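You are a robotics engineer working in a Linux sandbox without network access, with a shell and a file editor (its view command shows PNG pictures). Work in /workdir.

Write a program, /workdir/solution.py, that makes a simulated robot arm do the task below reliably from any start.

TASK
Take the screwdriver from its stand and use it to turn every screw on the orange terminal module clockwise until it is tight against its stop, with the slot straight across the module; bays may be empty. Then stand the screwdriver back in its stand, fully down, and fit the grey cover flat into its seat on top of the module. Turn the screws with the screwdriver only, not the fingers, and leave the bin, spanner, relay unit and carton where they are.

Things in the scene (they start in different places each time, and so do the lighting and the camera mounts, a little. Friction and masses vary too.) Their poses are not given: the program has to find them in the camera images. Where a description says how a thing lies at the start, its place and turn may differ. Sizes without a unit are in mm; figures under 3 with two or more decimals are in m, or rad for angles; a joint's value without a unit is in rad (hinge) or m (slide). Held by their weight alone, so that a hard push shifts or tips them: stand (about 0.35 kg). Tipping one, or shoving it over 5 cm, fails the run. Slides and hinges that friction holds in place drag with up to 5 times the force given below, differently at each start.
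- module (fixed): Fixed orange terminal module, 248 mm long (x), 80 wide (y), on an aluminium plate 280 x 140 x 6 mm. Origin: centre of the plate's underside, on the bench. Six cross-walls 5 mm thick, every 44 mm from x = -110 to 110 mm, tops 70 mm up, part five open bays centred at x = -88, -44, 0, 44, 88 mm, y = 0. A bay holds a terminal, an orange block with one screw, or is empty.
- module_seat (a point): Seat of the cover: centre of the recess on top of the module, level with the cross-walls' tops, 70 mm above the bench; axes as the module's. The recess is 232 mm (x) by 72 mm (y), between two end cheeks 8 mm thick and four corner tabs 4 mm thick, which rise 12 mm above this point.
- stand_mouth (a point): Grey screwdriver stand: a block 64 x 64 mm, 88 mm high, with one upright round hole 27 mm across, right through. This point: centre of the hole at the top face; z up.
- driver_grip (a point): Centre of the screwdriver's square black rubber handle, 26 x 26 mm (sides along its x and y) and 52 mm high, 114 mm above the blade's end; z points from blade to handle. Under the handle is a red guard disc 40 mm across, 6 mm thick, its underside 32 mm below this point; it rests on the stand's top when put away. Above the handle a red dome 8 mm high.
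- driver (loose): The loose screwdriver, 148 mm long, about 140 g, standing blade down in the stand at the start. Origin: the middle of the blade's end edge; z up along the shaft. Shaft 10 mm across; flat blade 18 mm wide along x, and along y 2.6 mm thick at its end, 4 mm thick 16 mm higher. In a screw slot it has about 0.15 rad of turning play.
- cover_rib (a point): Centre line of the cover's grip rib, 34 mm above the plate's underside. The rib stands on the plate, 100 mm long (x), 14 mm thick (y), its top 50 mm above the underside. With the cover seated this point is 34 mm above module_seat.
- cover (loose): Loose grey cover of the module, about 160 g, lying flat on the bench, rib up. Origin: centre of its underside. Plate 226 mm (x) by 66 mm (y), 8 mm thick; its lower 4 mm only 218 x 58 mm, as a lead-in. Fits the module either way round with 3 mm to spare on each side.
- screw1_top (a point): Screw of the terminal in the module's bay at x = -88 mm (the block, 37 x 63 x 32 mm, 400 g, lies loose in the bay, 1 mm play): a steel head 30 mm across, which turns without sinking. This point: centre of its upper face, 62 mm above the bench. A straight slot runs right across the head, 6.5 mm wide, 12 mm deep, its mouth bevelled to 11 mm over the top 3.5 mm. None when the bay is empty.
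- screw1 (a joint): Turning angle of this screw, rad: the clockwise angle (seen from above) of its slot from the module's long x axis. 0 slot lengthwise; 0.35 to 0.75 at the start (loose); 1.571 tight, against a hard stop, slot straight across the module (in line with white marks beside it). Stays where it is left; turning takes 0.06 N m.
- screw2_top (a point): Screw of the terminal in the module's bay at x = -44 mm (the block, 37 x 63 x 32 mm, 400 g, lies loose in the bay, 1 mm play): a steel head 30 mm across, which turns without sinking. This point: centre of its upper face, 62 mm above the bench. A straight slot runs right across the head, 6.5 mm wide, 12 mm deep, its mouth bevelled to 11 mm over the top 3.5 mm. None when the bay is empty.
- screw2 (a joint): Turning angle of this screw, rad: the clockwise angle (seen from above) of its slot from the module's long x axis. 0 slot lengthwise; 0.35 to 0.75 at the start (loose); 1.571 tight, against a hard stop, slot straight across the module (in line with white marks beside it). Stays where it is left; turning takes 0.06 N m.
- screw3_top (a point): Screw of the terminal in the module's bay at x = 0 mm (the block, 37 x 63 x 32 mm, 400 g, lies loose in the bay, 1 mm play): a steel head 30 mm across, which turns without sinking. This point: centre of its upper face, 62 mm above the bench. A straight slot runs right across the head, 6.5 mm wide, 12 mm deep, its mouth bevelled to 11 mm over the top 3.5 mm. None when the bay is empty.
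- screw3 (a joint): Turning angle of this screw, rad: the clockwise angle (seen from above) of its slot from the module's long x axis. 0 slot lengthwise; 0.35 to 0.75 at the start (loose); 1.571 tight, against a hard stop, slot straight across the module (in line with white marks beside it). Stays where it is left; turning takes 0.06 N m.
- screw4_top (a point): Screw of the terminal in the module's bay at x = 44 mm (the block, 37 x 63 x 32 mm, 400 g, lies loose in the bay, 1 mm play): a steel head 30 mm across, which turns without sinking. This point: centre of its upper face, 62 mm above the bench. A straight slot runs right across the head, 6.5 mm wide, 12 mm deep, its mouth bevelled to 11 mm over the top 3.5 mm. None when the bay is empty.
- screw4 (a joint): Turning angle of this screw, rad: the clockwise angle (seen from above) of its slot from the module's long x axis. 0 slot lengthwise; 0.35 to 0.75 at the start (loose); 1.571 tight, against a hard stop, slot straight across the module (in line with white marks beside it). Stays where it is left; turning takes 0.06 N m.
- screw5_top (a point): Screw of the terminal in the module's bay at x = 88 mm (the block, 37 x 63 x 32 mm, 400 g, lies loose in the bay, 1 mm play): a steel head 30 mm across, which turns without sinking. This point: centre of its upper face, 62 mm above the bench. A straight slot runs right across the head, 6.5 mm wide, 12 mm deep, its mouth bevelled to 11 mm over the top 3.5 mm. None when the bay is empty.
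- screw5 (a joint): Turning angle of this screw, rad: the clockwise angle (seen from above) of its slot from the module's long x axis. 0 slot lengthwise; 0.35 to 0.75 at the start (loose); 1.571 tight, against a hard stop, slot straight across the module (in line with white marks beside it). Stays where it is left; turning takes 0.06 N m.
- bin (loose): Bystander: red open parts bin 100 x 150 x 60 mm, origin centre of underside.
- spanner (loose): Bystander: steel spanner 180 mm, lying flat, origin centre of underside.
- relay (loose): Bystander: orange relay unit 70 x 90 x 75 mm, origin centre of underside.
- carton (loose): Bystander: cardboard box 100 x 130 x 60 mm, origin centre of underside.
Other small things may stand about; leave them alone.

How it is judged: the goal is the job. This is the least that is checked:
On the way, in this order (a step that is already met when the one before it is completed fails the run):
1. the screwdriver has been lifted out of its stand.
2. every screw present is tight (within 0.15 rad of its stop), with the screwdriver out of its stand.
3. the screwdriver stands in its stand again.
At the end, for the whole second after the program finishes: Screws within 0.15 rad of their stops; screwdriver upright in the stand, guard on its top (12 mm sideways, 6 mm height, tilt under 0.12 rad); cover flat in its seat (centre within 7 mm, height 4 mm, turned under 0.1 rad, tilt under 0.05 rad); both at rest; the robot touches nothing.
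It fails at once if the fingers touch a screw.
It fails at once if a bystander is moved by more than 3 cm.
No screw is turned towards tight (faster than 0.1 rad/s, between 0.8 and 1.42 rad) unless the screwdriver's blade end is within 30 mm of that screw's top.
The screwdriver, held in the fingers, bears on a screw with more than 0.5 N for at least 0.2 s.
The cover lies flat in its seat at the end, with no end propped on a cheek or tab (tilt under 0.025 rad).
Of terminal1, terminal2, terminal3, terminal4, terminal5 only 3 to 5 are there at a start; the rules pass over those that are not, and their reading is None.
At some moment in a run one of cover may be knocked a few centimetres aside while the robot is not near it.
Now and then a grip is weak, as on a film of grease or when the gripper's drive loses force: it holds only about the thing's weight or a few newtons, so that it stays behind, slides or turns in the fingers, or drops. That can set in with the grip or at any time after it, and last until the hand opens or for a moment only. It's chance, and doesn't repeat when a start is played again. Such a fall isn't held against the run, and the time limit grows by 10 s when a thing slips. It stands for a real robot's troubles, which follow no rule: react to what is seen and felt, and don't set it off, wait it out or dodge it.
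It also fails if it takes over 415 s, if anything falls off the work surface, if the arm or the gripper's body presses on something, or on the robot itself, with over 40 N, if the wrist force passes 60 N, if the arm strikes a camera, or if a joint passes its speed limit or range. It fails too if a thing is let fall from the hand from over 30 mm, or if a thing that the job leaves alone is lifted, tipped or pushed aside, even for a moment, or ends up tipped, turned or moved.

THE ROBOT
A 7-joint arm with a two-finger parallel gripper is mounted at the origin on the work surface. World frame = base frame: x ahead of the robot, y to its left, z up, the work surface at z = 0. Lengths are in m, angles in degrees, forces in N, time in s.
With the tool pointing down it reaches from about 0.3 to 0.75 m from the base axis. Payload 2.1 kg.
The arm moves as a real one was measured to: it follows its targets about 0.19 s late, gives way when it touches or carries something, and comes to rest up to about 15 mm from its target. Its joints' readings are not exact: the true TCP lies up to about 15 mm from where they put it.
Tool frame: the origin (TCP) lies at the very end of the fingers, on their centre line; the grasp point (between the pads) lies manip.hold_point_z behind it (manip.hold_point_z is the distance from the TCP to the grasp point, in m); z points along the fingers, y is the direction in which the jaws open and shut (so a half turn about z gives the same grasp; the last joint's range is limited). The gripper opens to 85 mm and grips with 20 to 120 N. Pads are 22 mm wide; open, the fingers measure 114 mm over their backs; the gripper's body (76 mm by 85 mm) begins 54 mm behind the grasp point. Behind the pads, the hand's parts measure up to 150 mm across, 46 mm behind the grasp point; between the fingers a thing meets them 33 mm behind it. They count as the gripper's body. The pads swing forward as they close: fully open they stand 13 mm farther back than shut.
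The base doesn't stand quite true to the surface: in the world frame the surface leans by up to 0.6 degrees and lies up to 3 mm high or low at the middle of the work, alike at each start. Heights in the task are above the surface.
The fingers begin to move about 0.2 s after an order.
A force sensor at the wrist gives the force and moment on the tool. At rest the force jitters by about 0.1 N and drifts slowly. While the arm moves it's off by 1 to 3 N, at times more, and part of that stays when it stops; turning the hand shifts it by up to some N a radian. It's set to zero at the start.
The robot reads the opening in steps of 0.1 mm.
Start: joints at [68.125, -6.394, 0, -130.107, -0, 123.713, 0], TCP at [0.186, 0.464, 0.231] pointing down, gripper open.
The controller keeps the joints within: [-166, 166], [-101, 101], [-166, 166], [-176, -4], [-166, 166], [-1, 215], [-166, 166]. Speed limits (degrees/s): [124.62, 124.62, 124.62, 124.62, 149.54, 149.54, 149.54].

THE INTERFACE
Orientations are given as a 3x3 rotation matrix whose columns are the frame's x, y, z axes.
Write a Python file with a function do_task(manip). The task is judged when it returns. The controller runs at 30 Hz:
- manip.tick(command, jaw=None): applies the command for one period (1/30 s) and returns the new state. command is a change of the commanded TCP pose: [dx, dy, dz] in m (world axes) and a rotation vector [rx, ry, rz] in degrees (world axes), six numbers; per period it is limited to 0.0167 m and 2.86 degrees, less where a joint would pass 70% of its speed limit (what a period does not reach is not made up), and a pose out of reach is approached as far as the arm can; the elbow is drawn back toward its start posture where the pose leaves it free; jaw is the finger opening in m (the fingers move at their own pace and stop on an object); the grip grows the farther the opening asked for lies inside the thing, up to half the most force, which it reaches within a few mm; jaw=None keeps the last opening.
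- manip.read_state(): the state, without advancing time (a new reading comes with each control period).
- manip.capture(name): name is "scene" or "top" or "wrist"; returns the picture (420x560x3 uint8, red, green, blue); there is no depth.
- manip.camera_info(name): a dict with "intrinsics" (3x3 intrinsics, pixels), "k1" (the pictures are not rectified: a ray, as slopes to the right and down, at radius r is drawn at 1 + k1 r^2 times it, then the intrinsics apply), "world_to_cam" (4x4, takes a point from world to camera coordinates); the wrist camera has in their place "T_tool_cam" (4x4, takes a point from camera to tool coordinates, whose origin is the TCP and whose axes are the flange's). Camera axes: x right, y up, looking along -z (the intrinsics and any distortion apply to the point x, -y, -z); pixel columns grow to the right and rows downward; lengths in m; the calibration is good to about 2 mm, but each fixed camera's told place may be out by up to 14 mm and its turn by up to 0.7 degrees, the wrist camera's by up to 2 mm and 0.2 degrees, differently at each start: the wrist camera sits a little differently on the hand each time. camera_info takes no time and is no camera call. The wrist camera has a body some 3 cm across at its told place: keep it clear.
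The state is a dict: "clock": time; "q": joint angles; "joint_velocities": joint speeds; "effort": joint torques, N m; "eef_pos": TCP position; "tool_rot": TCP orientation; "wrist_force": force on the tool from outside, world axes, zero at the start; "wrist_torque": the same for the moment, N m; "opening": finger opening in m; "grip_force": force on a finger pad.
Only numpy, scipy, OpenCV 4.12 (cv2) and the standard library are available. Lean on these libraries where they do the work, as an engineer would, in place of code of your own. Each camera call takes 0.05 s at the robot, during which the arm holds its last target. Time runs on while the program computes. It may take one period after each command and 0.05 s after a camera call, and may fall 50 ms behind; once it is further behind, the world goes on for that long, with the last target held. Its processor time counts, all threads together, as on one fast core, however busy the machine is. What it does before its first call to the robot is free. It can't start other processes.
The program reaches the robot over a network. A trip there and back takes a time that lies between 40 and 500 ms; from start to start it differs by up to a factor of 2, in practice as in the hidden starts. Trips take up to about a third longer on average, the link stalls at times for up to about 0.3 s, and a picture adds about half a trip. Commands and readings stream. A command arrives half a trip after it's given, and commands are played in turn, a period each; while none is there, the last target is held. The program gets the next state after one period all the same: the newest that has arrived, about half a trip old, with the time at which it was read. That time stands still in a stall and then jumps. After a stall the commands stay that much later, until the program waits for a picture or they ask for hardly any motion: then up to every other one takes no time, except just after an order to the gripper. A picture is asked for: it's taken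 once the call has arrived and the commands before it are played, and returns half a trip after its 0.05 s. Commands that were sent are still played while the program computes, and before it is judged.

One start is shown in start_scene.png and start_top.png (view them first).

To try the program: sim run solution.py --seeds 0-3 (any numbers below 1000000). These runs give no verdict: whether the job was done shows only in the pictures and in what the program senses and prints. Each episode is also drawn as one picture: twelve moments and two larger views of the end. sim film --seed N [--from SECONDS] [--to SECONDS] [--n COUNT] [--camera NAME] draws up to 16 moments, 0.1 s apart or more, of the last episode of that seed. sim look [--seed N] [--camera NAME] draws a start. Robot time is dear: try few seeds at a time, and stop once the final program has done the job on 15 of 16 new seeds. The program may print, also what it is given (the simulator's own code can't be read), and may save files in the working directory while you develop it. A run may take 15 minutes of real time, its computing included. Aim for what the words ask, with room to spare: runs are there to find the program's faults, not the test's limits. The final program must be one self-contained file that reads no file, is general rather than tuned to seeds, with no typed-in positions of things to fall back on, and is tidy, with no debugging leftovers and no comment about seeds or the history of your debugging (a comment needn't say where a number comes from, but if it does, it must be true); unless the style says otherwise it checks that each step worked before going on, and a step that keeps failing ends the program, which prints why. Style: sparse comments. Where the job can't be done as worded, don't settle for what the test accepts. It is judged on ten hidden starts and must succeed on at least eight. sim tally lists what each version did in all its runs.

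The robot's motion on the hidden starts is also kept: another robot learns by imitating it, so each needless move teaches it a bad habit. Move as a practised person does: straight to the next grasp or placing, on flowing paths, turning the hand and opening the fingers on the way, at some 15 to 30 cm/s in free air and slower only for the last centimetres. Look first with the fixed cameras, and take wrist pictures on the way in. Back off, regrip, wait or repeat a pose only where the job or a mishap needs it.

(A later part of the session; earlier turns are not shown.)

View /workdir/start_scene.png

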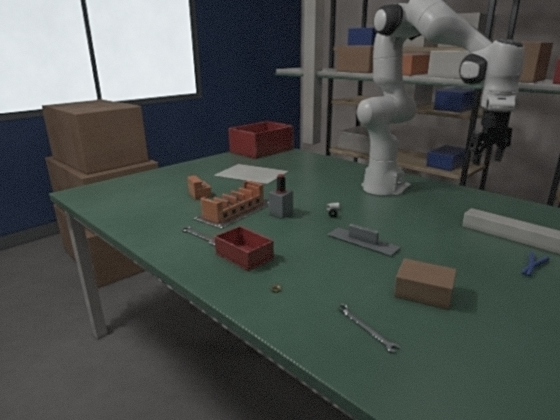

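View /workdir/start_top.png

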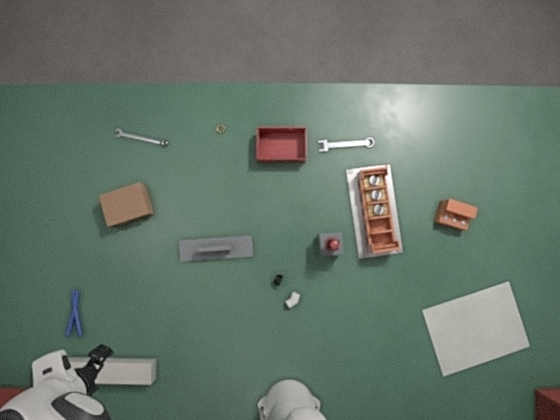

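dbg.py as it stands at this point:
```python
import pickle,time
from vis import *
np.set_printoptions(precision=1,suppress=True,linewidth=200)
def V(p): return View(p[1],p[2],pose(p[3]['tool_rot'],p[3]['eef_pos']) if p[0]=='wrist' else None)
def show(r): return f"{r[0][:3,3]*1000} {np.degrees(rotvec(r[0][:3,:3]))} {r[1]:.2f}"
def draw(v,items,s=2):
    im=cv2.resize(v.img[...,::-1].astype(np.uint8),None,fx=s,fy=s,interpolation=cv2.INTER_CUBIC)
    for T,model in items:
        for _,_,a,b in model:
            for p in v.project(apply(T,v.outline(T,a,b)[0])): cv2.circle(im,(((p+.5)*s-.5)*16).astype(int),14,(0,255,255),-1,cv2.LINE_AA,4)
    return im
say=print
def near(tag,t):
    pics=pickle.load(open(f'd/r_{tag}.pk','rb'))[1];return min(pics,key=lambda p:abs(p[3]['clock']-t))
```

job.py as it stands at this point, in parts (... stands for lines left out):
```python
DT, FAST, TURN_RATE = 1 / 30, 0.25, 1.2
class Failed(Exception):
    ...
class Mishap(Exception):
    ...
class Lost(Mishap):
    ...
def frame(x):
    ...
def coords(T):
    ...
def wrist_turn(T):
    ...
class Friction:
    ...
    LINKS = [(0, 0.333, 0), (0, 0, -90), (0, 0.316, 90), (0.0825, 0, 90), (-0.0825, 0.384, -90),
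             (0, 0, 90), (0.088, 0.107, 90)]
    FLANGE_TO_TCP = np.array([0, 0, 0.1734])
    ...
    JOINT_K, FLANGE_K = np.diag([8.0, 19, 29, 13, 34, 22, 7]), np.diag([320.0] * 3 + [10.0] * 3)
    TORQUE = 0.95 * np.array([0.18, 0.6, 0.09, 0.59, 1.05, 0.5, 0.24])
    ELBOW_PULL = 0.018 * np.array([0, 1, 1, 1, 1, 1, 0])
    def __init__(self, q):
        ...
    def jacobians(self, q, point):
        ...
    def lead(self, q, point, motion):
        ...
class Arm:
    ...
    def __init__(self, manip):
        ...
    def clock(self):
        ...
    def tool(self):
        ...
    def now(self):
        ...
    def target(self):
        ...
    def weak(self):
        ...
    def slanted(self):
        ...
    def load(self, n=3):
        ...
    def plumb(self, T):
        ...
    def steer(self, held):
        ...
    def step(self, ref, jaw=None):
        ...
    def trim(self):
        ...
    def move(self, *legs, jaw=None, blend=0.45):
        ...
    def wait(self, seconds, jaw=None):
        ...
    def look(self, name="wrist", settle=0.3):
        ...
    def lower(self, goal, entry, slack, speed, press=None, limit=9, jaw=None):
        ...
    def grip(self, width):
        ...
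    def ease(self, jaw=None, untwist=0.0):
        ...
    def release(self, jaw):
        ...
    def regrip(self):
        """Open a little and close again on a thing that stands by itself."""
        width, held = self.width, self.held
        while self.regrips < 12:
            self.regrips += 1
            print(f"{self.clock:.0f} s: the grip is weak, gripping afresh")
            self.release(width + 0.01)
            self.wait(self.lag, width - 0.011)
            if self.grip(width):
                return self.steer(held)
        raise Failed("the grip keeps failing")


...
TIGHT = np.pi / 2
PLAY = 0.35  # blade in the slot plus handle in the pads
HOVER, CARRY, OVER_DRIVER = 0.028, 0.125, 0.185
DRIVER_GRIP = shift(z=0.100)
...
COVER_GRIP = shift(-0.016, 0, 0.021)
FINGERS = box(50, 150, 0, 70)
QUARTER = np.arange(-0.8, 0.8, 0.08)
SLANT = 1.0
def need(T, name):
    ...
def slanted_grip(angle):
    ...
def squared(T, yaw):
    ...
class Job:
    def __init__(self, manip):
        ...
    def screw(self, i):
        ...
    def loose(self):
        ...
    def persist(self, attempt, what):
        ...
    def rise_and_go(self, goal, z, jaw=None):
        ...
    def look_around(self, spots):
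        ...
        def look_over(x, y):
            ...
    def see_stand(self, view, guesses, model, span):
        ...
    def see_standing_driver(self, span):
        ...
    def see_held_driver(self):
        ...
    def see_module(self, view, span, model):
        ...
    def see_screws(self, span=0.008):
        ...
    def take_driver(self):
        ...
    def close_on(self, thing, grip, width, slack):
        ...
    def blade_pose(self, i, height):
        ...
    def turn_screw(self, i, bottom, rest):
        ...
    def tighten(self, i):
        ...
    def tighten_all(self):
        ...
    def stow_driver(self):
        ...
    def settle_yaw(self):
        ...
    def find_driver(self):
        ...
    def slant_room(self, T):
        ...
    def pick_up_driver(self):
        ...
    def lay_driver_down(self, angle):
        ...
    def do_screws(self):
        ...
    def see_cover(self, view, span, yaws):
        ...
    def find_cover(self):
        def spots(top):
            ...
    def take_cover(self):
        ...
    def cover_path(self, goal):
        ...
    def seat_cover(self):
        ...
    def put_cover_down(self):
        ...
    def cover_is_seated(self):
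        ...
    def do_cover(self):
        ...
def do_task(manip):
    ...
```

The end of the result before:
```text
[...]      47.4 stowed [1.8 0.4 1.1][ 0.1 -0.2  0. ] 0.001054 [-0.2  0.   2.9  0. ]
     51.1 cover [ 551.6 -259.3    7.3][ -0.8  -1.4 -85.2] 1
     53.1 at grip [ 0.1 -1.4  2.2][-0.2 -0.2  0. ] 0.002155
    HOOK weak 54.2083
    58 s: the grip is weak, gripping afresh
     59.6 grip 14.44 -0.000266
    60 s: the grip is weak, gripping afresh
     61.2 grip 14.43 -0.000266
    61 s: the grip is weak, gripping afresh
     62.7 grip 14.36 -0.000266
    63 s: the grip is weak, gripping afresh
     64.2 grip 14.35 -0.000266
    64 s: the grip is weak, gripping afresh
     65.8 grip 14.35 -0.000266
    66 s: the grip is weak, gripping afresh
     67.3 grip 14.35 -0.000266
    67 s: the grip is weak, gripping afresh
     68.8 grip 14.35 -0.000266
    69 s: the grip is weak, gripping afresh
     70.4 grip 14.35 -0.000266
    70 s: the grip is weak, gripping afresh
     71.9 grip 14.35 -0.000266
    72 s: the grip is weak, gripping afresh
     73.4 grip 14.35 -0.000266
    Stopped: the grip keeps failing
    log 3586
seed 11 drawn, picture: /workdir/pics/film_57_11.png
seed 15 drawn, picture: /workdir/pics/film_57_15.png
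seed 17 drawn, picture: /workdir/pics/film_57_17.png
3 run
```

```bash
cd /workdir && python3 - <<'E'
s=open('job.py').read()
def rep(a,b):
    global s
    assert s.count(a)==1,(s.count(a),a)
    s=s.replace(a,b)
rep("self.release(width + 0.01)\n","self.release(width + (0.012 if self.regrips == 1 else 0.018))\n")
open('job.py','w').write(s)
E
cat > build.py <<'E'
import re
s='"""Tighten the terminal screws, stand the screwdriver back and seat the cover."""\n'+open('vis.py').read()+open('job.py').read()
s=''.join(l for l in s.splitlines(True) if not re.match(r'\s*say\(',l))
open('solution.py','w').write(s)
E
python3 build.py; python3 -m pyflakes solution.py 2>&1 | head; awk 'length>120' solution.py; sed -n '/^class Job/,$p' solution.py
```

```text
class Job:
    def __init__(self, manip):
        self.arm = arm = Arm(manip)
        self.park = arm.now
        self.top = top = arm.look("top")
        self.module = need(spot_module(top), "module")
        self.cover = need(spot_cover(top), "cover")
        self.stand = need(spot_stand(top), "screwdriver") @ shift(z=STAND_TOP)
        self.driver = self.stand @ shift(z=-GUARD_UNDER)
        self.bays = [i for i in range(len(BAYS)) if has_screw(top, self.screw(i))]
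        self.angles = {i: np.clip(top.slot_angle(self.screw(i)), 0.35, 0.75) for i in self.bays}
        self.top_error = None
        self.blade_yaw, self.blade_proven = 0.0, False
        self.lost_at = None
        self.nudges = cycle([(0, 0), (-0.001, 0), (0.002, 0), (0, 0.002), (0, -0.002), (-0.003, 0)])

    def screw(self, i):
        return self.module @ shift(BAYS[i], 0, SCREW_TOP)

    def loose(self):
        return [i for i in self.bays if self.angles[i] < TIGHT - 0.1]

    def persist(self, attempt, what):
        for _ in range(10):
            try:
                return attempt()
            except Mishap as why:
                print(f"{self.arm.clock:.0f} s, {what}: {why}")
                if isinstance(why, Lost):
                    self.lost_at = self.arm.now if self.lost_at is None else self.lost_at
                    self.arm.release(0.07)
        raise Failed(f"{what}: too many mishaps")

    def rise_and_go(self, goal, z, jaw=None):
        arm = self.arm
        z = max(z, arm.ref[2])
        arm.move((at_height(arm.target, z), 0.18), (at_height(goal, max(z, goal[2, 3])), FAST), (goal, 0.18), jaw=jaw)

    def look_around(self, spots):
        """Wrist views over where a thing was lost, then over the spots the top camera suggests."""
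        def look_over(x, y):
            self.rise_and_go(shift(x, y, 0.23, np.arctan2(y, x)), 0.23, jaw=0.085)
            return self.arm.look()

        yield look_over(*self.lost_at[:2, 3])
        self.rise_and_go(self.park, 0.23)
        self.arm.wait(0.3)
        places = [apply(self.top_error, p) for p in spots(self.arm.look("top"))]
        for p in sorted(places, key=lambda p: norm(p - self.lost_at[:3, 3]))[:3]:
            if 0.25 < norm(p[:2]) < 0.78:
                yield look_over(*p[:2])

    # -- looking

    def see_stand(self, view, guesses, model, span):
        T, share = view.fit(view.search(guesses, model, span), model, (0.003, 0.003, 0.003, 1e-4, 1e-4, 0.1), (4, 3))
        if share < 0.3:
            raise Mishap("the stand is not clearly seen")
        self.stand = T

    def see_standing_driver(self, span):
        view = self.arm.look()
        sigma = (0.004, 0.004, 0.004, 1e-4, 1e-4, 0.1)
        T, share = view.fit(view.search([self.driver], DRIVER[:2], span), DRIVER[:2], sigma[:5] + (1e-4,))
        if share < 0.25:
            raise Lost("the screwdriver is not in its stand")
        view.ignore(T, [GUARD, HANDLE, DOME])
        if self.top_error is None:
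            self.see_stand(view, [T @ shift(z=GUARD_UNDER, yaw=a) for a in QUARTER], STAND, 0.002)
        else:
            self.see_stand(view, [self.stand], STAND, 0.012)
        view.covered[:] = 0
        T = view.search([T @ shift(yaw=a) for a in QUARTER], STANDING_DRIVER[2:], 0)
        T, share = view.fit(T, STANDING_DRIVER, sigma, (4, 3))
        self.driver = at_height(T, self.stand[2, 3] - GUARD_UNDER)

    def see_held_driver(self):
        arm = self.arm
        view = arm.look()
        sigma, reaches = (0.005, 0.002, 0.005, 0.005, 0.05, 0.01), (12, 6, 3)
        T, share = view.fit(arm.now, DRIVER, sigma, reaches)
        if share < 0.45 or arm.slanted:
            guesses = [arm.now @ pitch(a, 0.119) @ shift(z=z)
                       for z, a in product(np.arange(-0.028, 0.009, 0.007), np.arange(-0.3, 0.31, 0.1))]
            again = view.fit(view.search(guesses, DRIVER, 0.003, 0.003), DRIVER, sigma, reaches)
            T, share = max((T, share), again, key=lambda found: found[1])
        if share < 0.2:
            raise Mishap("the screwdriver is not clearly seen in the fingers")
        arm.steer(inv(view.tool) @ T)
        view.ignore(T @ shift(yaw=self.blade_yaw), [GUARD, HANDLE, DOME, BLADE])
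        if not arm.slanted:
            view.ignore(view.tool @ FLIP, [FINGERS])
        return view

    def see_module(self, view, span, model):
        T, share = view.fit(view.search([self.module], model, span), model, (0.01, 0.01, 0.002, 0.006, 0.006, 0.03))
        if share < 0.2:
            raise Mishap("the module is not clearly seen")
        self.module = T

    def see_screws(self, span=0.008):
        view = self.see_held_driver()
        self.see_module(view, span, MODULE + heads(self.bays))
        for i in self.bays:
            angle = view.slot_angle(self.screw(i))
            if angle is not None and 0.15 < angle < TIGHT + 0.2:
                self.angles[i] = angle
        slid = DRIVER_GRIP @ FLIP @ self.arm.held
        if self.loose() and (abs(slid[2, 3]) > 0.01 or lean(slid) > 0.12):
            raise Mishap("the screwdriver has slipped in the fingers")

    # -- screwdriver

    def take_driver(self):
        arm = self.arm
        if self.top_error is None:
            told = self.stand
            arm.move((at_height(self.driver, 0.215), FAST), jaw=0.06)
            self.see_standing_driver(0.055)
            self.top_error = shift(*(self.stand - told)[:3, 3])
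            self.module, self.cover = self.top_error @ self.module, self.top_error @ self.cover
            arm.move((self.driver @ shift(z=0.16), 0.15), jaw=0.052)
        elif apart(self.driver, arm.target) < 0.015 and lean(inv(self.driver) @ arm.target) < 0.3:
            arm.move((self.driver @ shift(z=0.13), 0.1), jaw=0.055)
        else:
            self.rise_and_go(self.driver @ shift(z=0.16), OVER_DRIVER, jaw=0.052)
        self.see_standing_driver(0.012)
        self.lost_at = None
        self.close_on(self.driver, DRIVER_GRIP, 0.026, (0.003, 0.003, 0.06))

    def close_on(self, thing, grip, width, slack):
        arm = self.arm
        left = arm.lower(thing @ grip, 0.012, slack, 0.14, jaw=width + 0.022)
        if left > 0.008:
            arm.move((thing @ grip @ shift(z=0.06), 0.1))
            raise Mishap("the fingers met something on the way down")
        if not arm.grip(width):
            arm.release(width + 0.024)
            raise Mishap("the fingers got no firm grip")
        arm.steer(inv(grip @ FLIP))

    def blade_pose(self, i, height):
        """The blade in line with slot i, the way round that leaves the last joint room to turn."""
        T = self.screw(i) @ shift(z=height, yaw=-self.angles[i] - self.blade_yaw)
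        return T @ shift(yaw=np.pi) if wrist_turn(T) - (TIGHT + PLAY - self.angles[i]) < -2.65 else T

    def turn_screw(self, i, bottom, rest):
        """Turn until the stop is felt, yielding to side loads and pressing lightly."""
        arm = self.arm
        x, v, turned, drag = arm.ref.copy(), 0, 0, 0
        expected, excess = TIGHT + PLAY - self.angles[i], max(arm.now[2, 3] - 0.003 - x[2], 0)
        while turned < expected + 0.5 and not arm.weak:
            v = min(v + 3 * DT, 1.1, 0.22 + 4 * max(expected - turned, 0))
            turned += v * DT
            load = arm.load() - rest
            strain = load[:3] - [0, 0, 3]
            x[:3] += 0.001 * DT * (strain - np.clip(strain, -1.2, 1.2))
            x[2] += 0.2 * excess
            excess *= 0.8
            arm.step(x - [0, 0, 0, turned, 0, 0])
            to_go = expected + yaw_of(inv(bottom) @ arm.now)
            if load[3] > 0.75 or (to_go < 0.15 and load[3] > drag + 0.12):
                self.angles[i] = TIGHT if to_go < 0.15 else self.angles[i]
                break
            if to_go > 0.15:
                drag = max(drag, load[3])
        return min(turned, PLAY)

    def tighten(self, i):
        """Drive screw i; returns the path leg that backs the blade off the slot's sides."""
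        arm = self.arm
        bottom, rest = arm.plumb(self.blade_pose(i, -SLOT_DEPTH)), arm.load(8)
        slack = (0.0015, 0.003, 0.06) if self.blade_yaw else (0.003, 0.0015, 0.06)
        left = arm.lower(bottom, SLOT_DEPTH, slack, 0.06, press=2.5)
        if left > 0.007:
            if not self.blade_proven and left < SLOT_DEPTH + 0.005:
                self.blade_yaw = -np.pi / 2 - self.blade_yaw
            self.blade_proven = False
            return []
        self.blade_proven = True
        untwist = self.turn_screw(i, bottom, rest)
        if arm.weak:
            arm.ease(untwist=untwist)
            arm.wait(0.3)
            arm.regrip()
            untwist = 0
        return [(at_height(arm.target, arm.now[2, 3]) @ shift(yaw=untwist), 0.05)]

    def tighten_all(self):
        arm = self.arm
        i, misses = self.loose()[0], 0
        arm.move((at_height(arm.target, CARRY + 0.015), 0.18), (self.blade_pose(i, 0.06), FAST),
                 (self.blade_pose(i, HOVER + 0.012), 0.12))
        self.see_screws(0.024)
        while self.loose():
            i = self.loose()[0]
            if apart(self.screw(i), arm.now) > 0.02 or abs(yaw_of(inv(self.blade_pose(i, 0)) @ arm.now)) > 0.4:
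                arm.move((self.blade_pose(i, HOVER), 0.15))
            else:
                legs = self.tighten(i)
                out = legs[0][0] if legs else arm.target
                if self.loose():
                    legs += [(at_height(out, self.screw(i)[2, 3] + HOVER), 0.1),
                             (self.blade_pose(self.loose()[0], HOVER), 0.15)]
                else:
                    legs += [(at_height(out, CARRY), 0.14)]
                arm.move(*legs, blend=0.3)
            self.see_screws()
            misses += i in self.loose()
            if misses > 4:
                raise Mishap("a screw will not turn")
        found = spot_cover(arm.look("top"))
        if found is not None and apart(self.top_error @ found, self.cover) < 0.2:
            self.cover = self.top_error @ found

    def stow_driver(self):
        arm = self.arm
        R, viewpoint = self.driver[:3, :3], shift(z=0.028)
        heights, nudges = [0], [(0, 0), (0.004, 0), (-0.004, 0), (0, 0.005), (0, -0.005)]
        if arm.slanted:
            # A slanted hand reaches the stand from the side, and sees it only past the handle.
            R = turn([0, 0, bearing(self.stand) + np.copysign(2.1, wrist_turn(arm.target))])
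            viewpoint = shift(0.125, 0.085, 0.028)
            heights, nudges = np.arange(-0.012, 0.013, 0.004), 1.5 * np.array(nudges + [(0.008, 0), (-0.008, 0)])
        viewpoint = pose(R, self.stand[:3, 3]) @ viewpoint
        legs = [(at_height(viewpoint, CARRY + 0.005), FAST), (viewpoint, 0.1)]
        if lean(arm.target) > 0.3:
            legs = [(at_height(arm.target, 0.15), 0.15), (at_height(viewpoint, 0.15), 0.15), legs[1]]
        elif arm.ref[2] < CARRY - 0.002:
            legs.insert(0, (at_height(arm.target, CARRY), 0.15))
        arm.move(*legs)
        self.see_stand(self.see_held_driver(), [shift(z=z) @ self.stand for z in heights], EMPTY_STAND, 0.03)
        self.driver = pose(R, self.stand[:3, 3]) @ shift(z=-GUARD_UNDER)
        if apart(arm.target, self.driver) > 0.03:
            arm.move((self.driver @ shift(z=GUARD_UNDER + 0.03), 0.12))
        slack = (0.004, 0.0025, 0.2) if self.blade_yaw else (0.0025, 0.004, 0.2)
        for nudge in nudges:
            left = arm.lower(self.driver @ shift(*nudge), GUARD_UNDER, slack, 0.12, press=2.5, limit=4.5)
            if left < (0.015 if arm.slanted else 0.005):
                arm.release(0.05)
                self.settle_yaw()
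                return
            arm.move((at_height(arm.target, self.stand[2, 3] + 0.018), 0.08))
            arm.wait(arm.lag)
        raise Mishap("the screwdriver does not go down into the stand")

    def settle_yaw(self):
        """Rename the handle's faces if the next grip would need much wrist turn."""
        quarters = round(wrist_turn(self.driver) / (np.pi / 2)) if abs(wrist_turn(self.driver)) > 1.2 else 0
        self.driver = self.driver @ shift(yaw=-quarters * np.pi / 2)
        if quarters % 2:
            self.blade_yaw = -np.pi / 2 - self.blade_yaw

    # -- a screwdriver that has fallen

    def find_driver(self):
        for view in self.look_around(lambda top: [top.point_at(uv, 0.03) for uv in red_spots(top)[1]]):
            T = spot_fallen_driver(view)
            if T is not None:
                return T
        raise Failed("the screwdriver fell and cannot be found")

    def slant_room(self, T):
        """How badly a screwdriver lying here suits a slanted hand; 0 is good."""
        handle = T @ shift(z=0.113)
        patch = inv(self.top_error) @ shift(*handle[:2, 3], 0, coords(T)[3])
        return (clutter(self.top, patch) + 0.05 * (apart(handle, self.cover) < 0.17)
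                + (abs(abs(wrist_turn(handle)) - np.pi / 2) > 0.3) + (abs(norm(handle[:2, 3]) - 0.54) > 0.125))

    def pick_up_driver(self):
        """Grip the screwdriver wherever it is. If it lies awkwardly, only move it to a better place."""
        arm = self.arm
        T = self.find_driver()
        self.lost_at = T @ shift(z=0.113)
        self.blade_proven = False
        if lean(T) < 0.45:
            T = squared(T, bearing(T))
            if apart(T, self.stand) < 0.02 and T[2, 3] < 0.03:
                self.driver, self.lost_at = at_height(shift(*T[:3, 3], yaw_of(T)), self.driver[2, 3]), None
                return self.take_driver()
        else:
            T = levelled(T)
        angle = 0 if lean(T) < 0.45 else SLANT
        awkward = lean(T) > 1.15 and (self.slant_room(T) > 0.01 or self.lost_at[2, 3] > 0.04)
        if awkward:
            angle = lean(T)
            if abs(wrist_turn(T)) > np.pi / 2:
                T, angle = T @ shift(yaw=np.pi), -angle
        grip = slanted_grip(angle) if angle else DRIVER_GRIP
        self.rise_and_go(T @ grip @ shift(z=0.075), 0.2, jaw=0.07)
        closer = spot_fallen_driver(arm.look())
        if closer is None or apart(closer, T) > 0.05:
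            raise Lost("the screwdriver is not clearly seen")
        T = levelled(closer) @ shift(yaw=np.pi * (angle < 0)) if angle else squared(closer, yaw_of(T))
        self.close_on(T, grip, 0.026, (0.003, 0.003, 0.06))
        self.lost_at = None
        if awkward:
            self.lay_driver_down(angle)

    def lay_driver_down(self, angle):
        arm = self.arm
        lying = pitch(-np.pi / 2) @ shift(z=-0.113)
        z = self.module[2, 3] + 0.02
        places = [shift(yaw=b) @ shift(r, 0, z, side * np.pi / 2) @ lying
                  for r, b, side in product(np.arange(0.43, 0.66, 0.02), np.arange(-1.2, 1.21, 0.06), (-1, 1))]
        place = min(places, key=lambda T: self.slant_room(T) + 0.005 * apart(T, arm.now))
        hand = place @ shift(yaw=np.pi * (angle < 0)) @ inv(arm.held) @ FLIP
        arm.steer(FLIP)
        self.rise_and_go(hand @ shift(z=0.04), 0.19)
        arm.lower(hand, 0.01, 1, 0.06, press=1.5)
        arm.release(0.06)
        self.lost_at = place @ shift(z=0.113)

    def do_screws(self):
        arm = self.arm
        if arm.width is None:
            if self.lost_at is None and self.top_error is not None and apart(arm.target, self.stand) > 0.06:
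                self.lost_at = arm.now
            if self.lost_at is None:
                self.take_driver()
            elif apart(self.lost_at, self.stand) < 0.08:
                with suppress(Lost):
                    self.take_driver()
            for _ in range(3):
                if self.lost_at is not None:
                    self.pick_up_driver()
            if arm.width is None:
                raise Lost("the screwdriver cannot be brought to lie well")
            if self.loose() and lean(FLIP @ arm.held) < 0.1 and lean(arm.now) < 0.1:
                self.tighten_all()
        self.stow_driver()
        if self.loose():
            raise Mishap("gripping the screwdriver afresh")

    # -- cover

    def see_cover(self, view, span, yaws):
        T = view.search([self.cover @ shift(yaw=a) for a in yaws], COVER, span, 0.004)
        T, share = view.fit(T, COVER, (0.01, 0.01, 0.003, 0.015, 0.03, 0.1), (10, 6, 3))
        if share < 0.5:
            self.lost_at = self.cover
            raise Lost("the cover is not where it was")
        moved, self.cover = inv(self.cover) @ T, T
        return norm(moved[:2, 3]) > 0.025 or abs(yaw_of(moved)) > 0.2

    def find_cover(self):
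        def spots(top):
            T = spot_cover(top)
            return [] if T is None else [T[:3, 3]]

        for view in self.look_around(spots):
            below = shift(*view.tool[:2, 3], self.module[2, 3])
            found = [view.fit(view.search([below @ shift(z=z, yaw=a) for a in ALL_YAWS], COVER, 0.1, 0.005),
                              COVER, (0.01, 0.01, 0.02, 0.2, 0.2, 0.1), (16, 10, 6, 3)) for z in (0, 0.04, 0.078)]
            T, share = max(found, key=lambda f: f[1])
            if share > 0.55 and lean(T) < 0.7 and shows_rib(view, T):
                self.cover, self.lost_at = T, None
                return
        raise Failed("the cover fell and is not seen lying rib up")

    def take_cover(self):
        arm = self.arm
        if abs(wrap(yaw_of(self.cover) - yaw_of(self.module))) > np.pi / 2:
            self.cover = self.cover @ shift(yaw=np.pi)
        if norm((self.cover @ COVER_GRIP - arm.target)[:3, 3]) < 0.012:
            return self.close_on(self.cover, COVER_GRIP, 0.014, (0.003, 0.003, 0.04))
        above = self.cover @ COVER_GRIP @ shift(z=0.11)
        z = max(arm.ref[2], OVER_DRIVER, above[2, 3])
        across = frame(coords(at_height(arm.target, z)) / 3 + coords(at_height(above, z)) * 2 / 3)
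        arm.move((at_height(arm.target, z), 0.18), (across, FAST), (above, FAST), jaw=0.05)
        if self.see_cover(arm.look(), 0.09, np.arange(-0.6, 0.61, 0.08)):
            arm.move((self.cover @ COVER_GRIP @ shift(z=0.07), 0.15))
            self.see_cover(arm.look(), 0.012, [0])
        self.cover = arm.plumb(self.cover @ COVER_GRIP) @ inv(COVER_GRIP) if lean(self.cover) < 0.05 else self.cover
        self.close_on(self.cover, COVER_GRIP, 0.014, (0.003, 0.003, 0.04))

    def cover_path(self, goal):
        """Up, across and down, high enough to pass the screwdriver if it stands in the way."""
        way = np.linspace(self.arm.ref, coords(goal), 30)
        gap = min(norm(np.maximum(abs((inv(frame(x)) @ self.stand)[:2, 3]) - [0.113, 0.033], 0)) for x in way)
        z = OVER_DRIVER if gap < 0.05 else CARRY
        return (at_height(self.arm.target, z), 0.2), (at_height(goal, z), FAST), (goal, 0.16)

    def seat_cover(self):
        arm = self.arm
        side = np.copysign(0.032, (inv(self.module) @ arm.target)[1, 3])
        arm.move(*self.cover_path(self.module @ shift(-0.02, side, SEAT + 0.042)))
        view = arm.look(settle=0.5)
        view.ignore(view.tool @ FLIP, [FINGERS])
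        gripped = view.tool @ inv(COVER_GRIP @ FLIP)
        T = view.search([gripped @ shift(z=z) for z in np.arange(-0.028, 0.003, 0.003)], COVER, 0.008)
        T, share = view.fit(T, COVER, (0.005, 0.002, 0.004, 0.004, 0.1, 0.01))
        if share < 0.5 or lean(inv(gripped) @ T) > 0.08:
            self.put_cover_down()
            raise Mishap("the cover has turned in the fingers")
        if lean(inv(gripped) @ T) < 0.05:
            # Too slight a tilt to measure from here: the cover hangs as it was gripped.
            T, share = view.fit(pose(gripped[:3, :3], T[:3, 3]), COVER, (0.005, 0.002, 0.004, 0.004, 0.008, 0.01))
        arm.steer(inv(view.tool) @ T)
        view.ignore(T, COVER[0][2] + COVER[0][3])
        self.see_module(view, 0.012, MODULE + heads(self.bays))
        seat = arm.plumb(self.module @ shift(z=SEAT))
        left = arm.lower(seat @ shift(*next(self.nudges)), 0.014, (0.0012, 0.0012, 0.007), 0.06, press=2.5, limit=3.2)
        if left > 0.0042:
            raise Mishap("the cover caught on the seat's rim")
        self.cover = seat
        arm.release(0.04)

    def put_cover_down(self):
        arm = self.arm
        arm.move(*self.cover_path(self.cover @ shift(z=0.06)))
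        arm.wait(arm.lag)
        arm.lower(self.cover, 0.05, 1, 0.04, press=2.5)
        arm.release(0.04)

    def cover_is_seated(self):
        arm = self.arm
        seat = self.module @ shift(z=SEAT)
        arm.move((seat @ shift(-0.005, 0, 0.14), 0.18), jaw=0.06)
        view = arm.look()
        view.ignore(seat, COVER[0][2] + COVER[0][3])
        self.see_module(view, 0.008, MODULE)
        view.covered[:] = 0
        seat = self.module @ shift(z=SEAT)
        T, share = view.fit(seat, SEATED_COVER, (0.005, 0.005, 0.005, 0.01, 0.04, 0.02))
        off = inv(seat) @ T
        return share > 0.4 and max(abs(off[:2, 3])) < 0.004 and off[2, 3] < 0.001 and abs(yaw_of(off)) < 0.035

    def do_cover(self):
        if self.lost_at is not None:
            self.find_cover()
            if apart(self.cover, self.module) < 0.008 and self.cover_is_seated():
                return
        if self.arm.width is None:
            self.take_cover()
        self.seat_cover()
        if not self.cover_is_seated():
            self.lost_at = self.cover
            raise Mishap("the cover is not flat in its seat")


def do_task(manip):
    try:
        job = Job(manip)
        job.persist(job.do_screws, "screws")
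        job.persist(job.do_cover, "cover")
        print("Done: screws tight, screwdriver in its stand, cover seated.")
    except Failed as why:
        print("Stopped:", why)
```

```bash
cd /workdir && cat > t13.py <<'E'
from dbg import *
import glob
def clear(c,s):
    p=(inv(c)@s)[:2,3];return '(along %4.0f across %4.0f)'%tuple(abs(p)*1e3)
for f in sorted(glob.glob('d/r_*.pk')):
    T=[p for p in pickle.load(open(f,'rb'))[1] if p[0]=='top']
    if len(T)<2: continue
    a,b=V(T[0]),V(T[1]);s=spot_stand(a);c,d=spot_cover(a),spot_cover(b)
    if d is not None: print(f,'%.0f'%(apart(c,d)*1e3),clear(c,s),clear(d,s))
info=near('5297',0)[2];o=[]
for f in sorted(glob.glob('d/tops/*.png')):
    v=View(cv2.imread(f)[...,::-1].copy(),info);o.append(abs((inv(spot_cover(v))@spot_stand(v))[:2,3])*1e3)
o=np.array(o);print(o[np.argsort(norm(np.maximum(o-[60,0],0),axis=1))[:14]].round())
print(near('5297',5)[2]['T_tool_cam'])
E
python3 t13.py
```

```text
d/r_0917.pk 73 (along   13 across  161) (along   60 across  164)
d/r_0950.pk 49 (along  290 across  168) (along  272 across  122)
d/r_1085.pk 55 (along  152 across  222) (along  122 across  268)
d/r_1752.pk 56 (along  249 across  115) (along  238 across  169)
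d/r_2067.pk 35 (along  177 across  214) (along  178 across  179)
d/r_2108.pk 42 (along   83 across  178) (along   70 across  138)
d/r_2737.pk 60 (along  192 across  166) (along  241 across  131)
d/r_3567.pk 0 (along  113 across  179) (along  113 across  179)
d/r_3586.pk 51 (along  235 across   52) (along  270 across   16)
d/r_3595.pk 0 (along   96 across  247) (along   96 across  247)
d/r_3657.pk 74 (along  253 across   85) (along  179 across   79)
d/r_5297.pk 73 (along  231 across  131) (along  260 across   64)
d/r_5777.pk 36 (along  201 across   62) (along  206 across   98)
d/r_6017.pk 42 (along   36 across  133) (along   19 across   94)
d/r_6206.pk 47 (along    2 across  270) (along   44 across  247)
[[ 31. 125.]
 [158.  85.]
 [127. 111.]
 [ 90. 130.]
 [174.  68.]
 [186.  45.]
 [151. 121.]
 [183. 101.]
 [226.   1.]
 [224.  39.]
 [ 39. 173.]
 [ 38. 174.]
 [ 15. 176.]
 [222.  87.]]
[[-0.  -1.  -0.3 -0.1]
 [-1.   0.   0.   0. ]
 [-0.   0.3 -1.  -0.1]
 [ 0.   0.   0.   1. ]]
```

```bash
cd /workdir && python3 - <<'E'
s=open('job.py').read()
def rep(a,b,n=1):
    global s
    assert s.count(a)==n,(s.count(a),a)
    s=s.replace(a,b)
rep("        self.top_error = None\n","        self.top_error, self.stand_seen = np.eye(4), False\n")
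rep('''        if self.top_error is None:
            self.see_stand(view, [T @ shift(z=GUARD_UNDER, yaw=a) for a in QUARTER], STAND, 0.002)
        else:
            self.see_stand(view, [self.stand], STAND, 0.012)
''','''        if self.stand_seen:
            self.see_stand(view, [self.stand], STAND, 0.012)
        else:
            self.see_stand(view, [T @ shift(z=GUARD_UNDER, yaw=a) for a in QUARTER], STAND, 0.002)
''')
rep("        if self.top_error is None:\n            told","        if not self.stand_seen:\n            told")
rep("self.top_error = shift(*(self.stand - told)[:3, 3])","self.top_error, self.stand_seen = shift(*(self.stand - told)[:3, 3]), True")
rep("and self.top_error is not None and","and self.stand_seen and")
rep('''        self.close_on(self.driver, DRIVER_GRIP, 0.026, (0.003, 0.003, 0.06))
''','''        if self.loose():
            self.close_on(self.driver, DRIVER_GRIP, 0.026, (0.003, 0.003, 0.06))
''')
rep('''            if arm.width is None:
                raise Lost("the screwdriver cannot be brought to lie well")
''','''            if self.lost_at is not None:
                raise Lost("the screwdriver cannot be brought to lie well")
            if arm.width is None:
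                return  # it fell into its stand after the last screw
''')
rep("        T, share = view.fit(T, STANDING_DRIVER, sigma, (4, 3))\n        say('driver', T, share)","        T = view.fit(T, STANDING_DRIVER, sigma, (4, 3))[0]\n        say('driver', T)")
rep('''        self.cover = arm.plumb(self.cover @ COVER_GRIP) @ inv(COVER_GRIP) if lean(self.cover) < 0.05 else self.cover
''','''        if lean(self.cover) < 0.05:
            self.cover = arm.plumb(self.cover @ COVER_GRIP) @ inv(COVER_GRIP)
''')
open('job.py','w').write(s)
E
python3 build.py; sim run solution.py --seeds 100-103
```

```text
seed 100: ran (62.33 s, 0.97 s of it while the program computed)
  peaks (forces smoothed over 0.04 s; joint_speed as a share of its limit): {'wrist_N': 5.45, 'joint_speed': 0.57}
  printed:
    Done: screws tight, screwdriver in its stand, cover seated.
seed 101: ran (81.83 s, 1.15 s of it while the program computed)
  peaks (forces smoothed over 0.04 s; joint_speed as a share of its limit): {'wrist_N': 11.63, 'joint_speed': 0.45}
  printed:
    12 s: the grip is weak, gripping afresh
    23 s, screws: the screwdriver has slipped in the fingers
    30 s, screws: gripping the screwdriver afresh
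    69 s: the grip is weak, gripping afresh
    Done: screws tight, screwdriver in its stand, cover seated.
seed 102: ran (62.18 s, 1.06 s of it while the program computed)
  peaks (forces smoothed over 0.04 s; joint_speed as a share of its limit): {'wrist_N': 5.55, 'joint_speed': 0.55}
  printed:
    Done: screws tight, screwdriver in its stand, cover seated.
seed 103: ran (73.35 s, 1.12 s of it while the program computed)
  peaks (forces smoothed over 0.04 s; joint_speed as a share of its limit): {'wrist_N': 5.7, 'joint_speed': 0.55}
  printed:
    Done: screws tight, screwdriver in its stand, cover seated.
seed 100 drawn, picture: /workdir/pics/film_61_100.png
seed 101 drawn, picture: /workdir/pics/film_61_101.png
seed 102 drawn, picture: /workdir/pics/film_61_102.png
seed 103 drawn, picture: /workdir/pics/film_61_103.png
4 run
```

View /workdir/pics/film_61_101.png

```bash
cd /workdir && sim run solution.py --seeds 104-107
```

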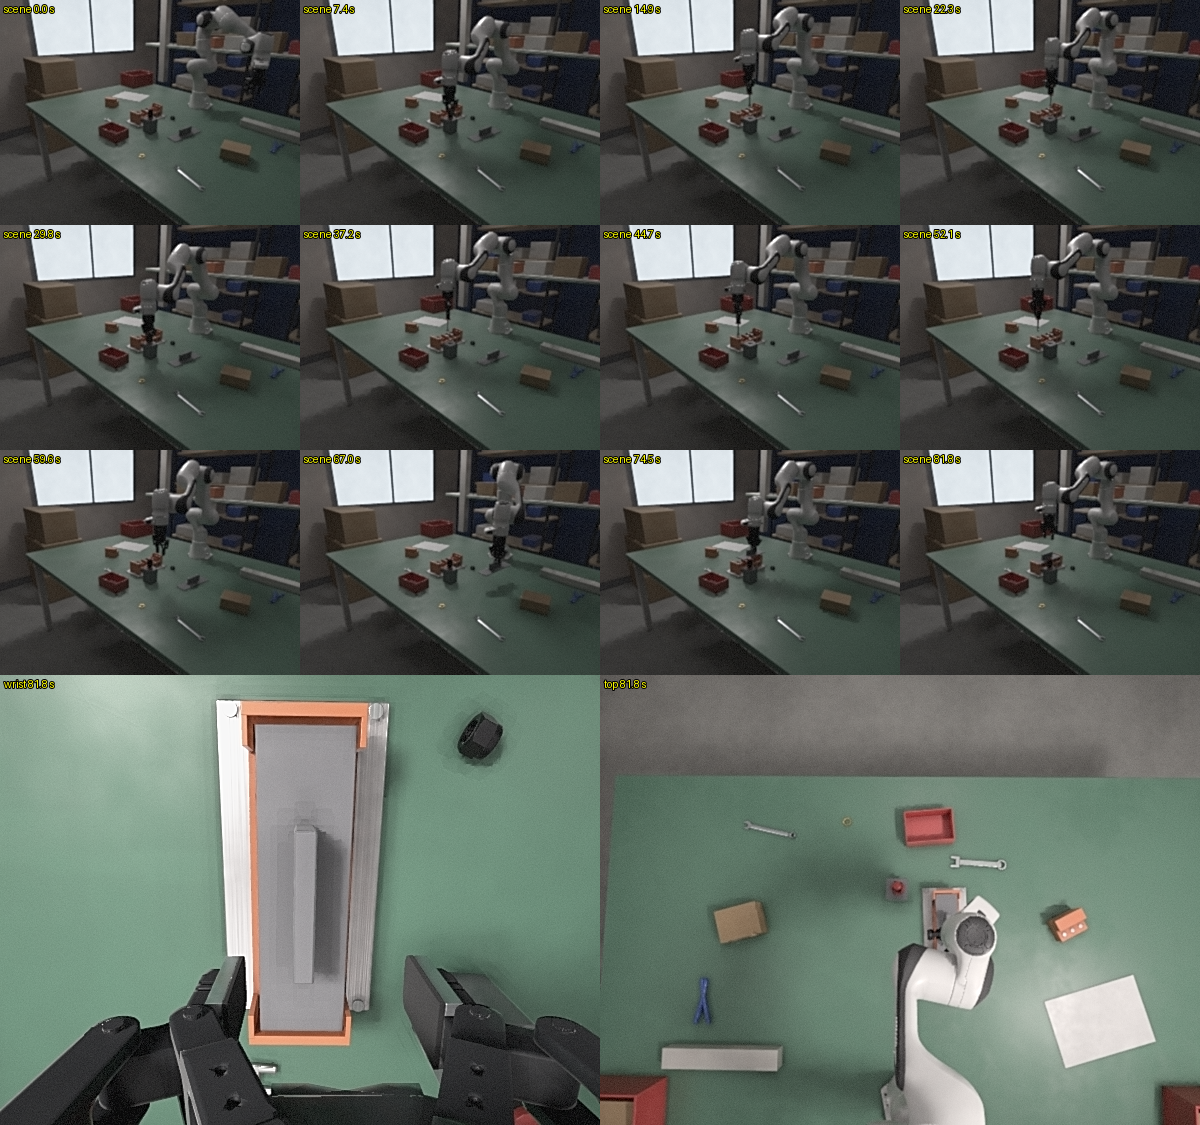

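```text
seed 104: ran (58.04 s, 0.97 s of it while the program computed)
  peaks (forces smoothed over 0.04 s; joint_speed as a share of its limit): {'wrist_N': 5.66, 'joint_speed': 0.6}
  printed:
    Done: screws tight, screwdriver in its stand, cover seated.
seed 105: ran (72.84 s, 1.2 s of it while the program computed)
  peaks (forces smoothed over 0.04 s; joint_speed as a share of its limit): {'wrist_N': 5.51, 'joint_speed': 0.53}
  printed:
    Done: screws tight, screwdriver in its stand, cover seated.
seed 106: ran (56.84 s, 1.07 s of it while the program computed)
  peaks (forces smoothed over 0.04 s; joint_speed as a share of its limit): {'wrist_N': 4.64, 'joint_speed': 0.54}
  printed:
    Done: screws tight, screwdriver in its stand, cover seated.
seed 107: ran (58.33 s, 1.12 s of it while the program computed)
  peaks (forces smoothed over 0.04 s; joint_speed as a share of its limit): {'wrist_N': 6.53, 'joint_speed': 0.59}
  printed:
    Done: screws tight, screwdriver in its stand, cover seated.
seed 104 drawn, picture: /workdir/pics/film_65_104.png
seed 105 drawn, picture: /workdir/pics/film_65_105.png
seed 106 drawn, picture: /workdir/pics/film_65_106.png
seed 107 drawn, picture: /workdir/pics/film_65_107.png
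4 run
```

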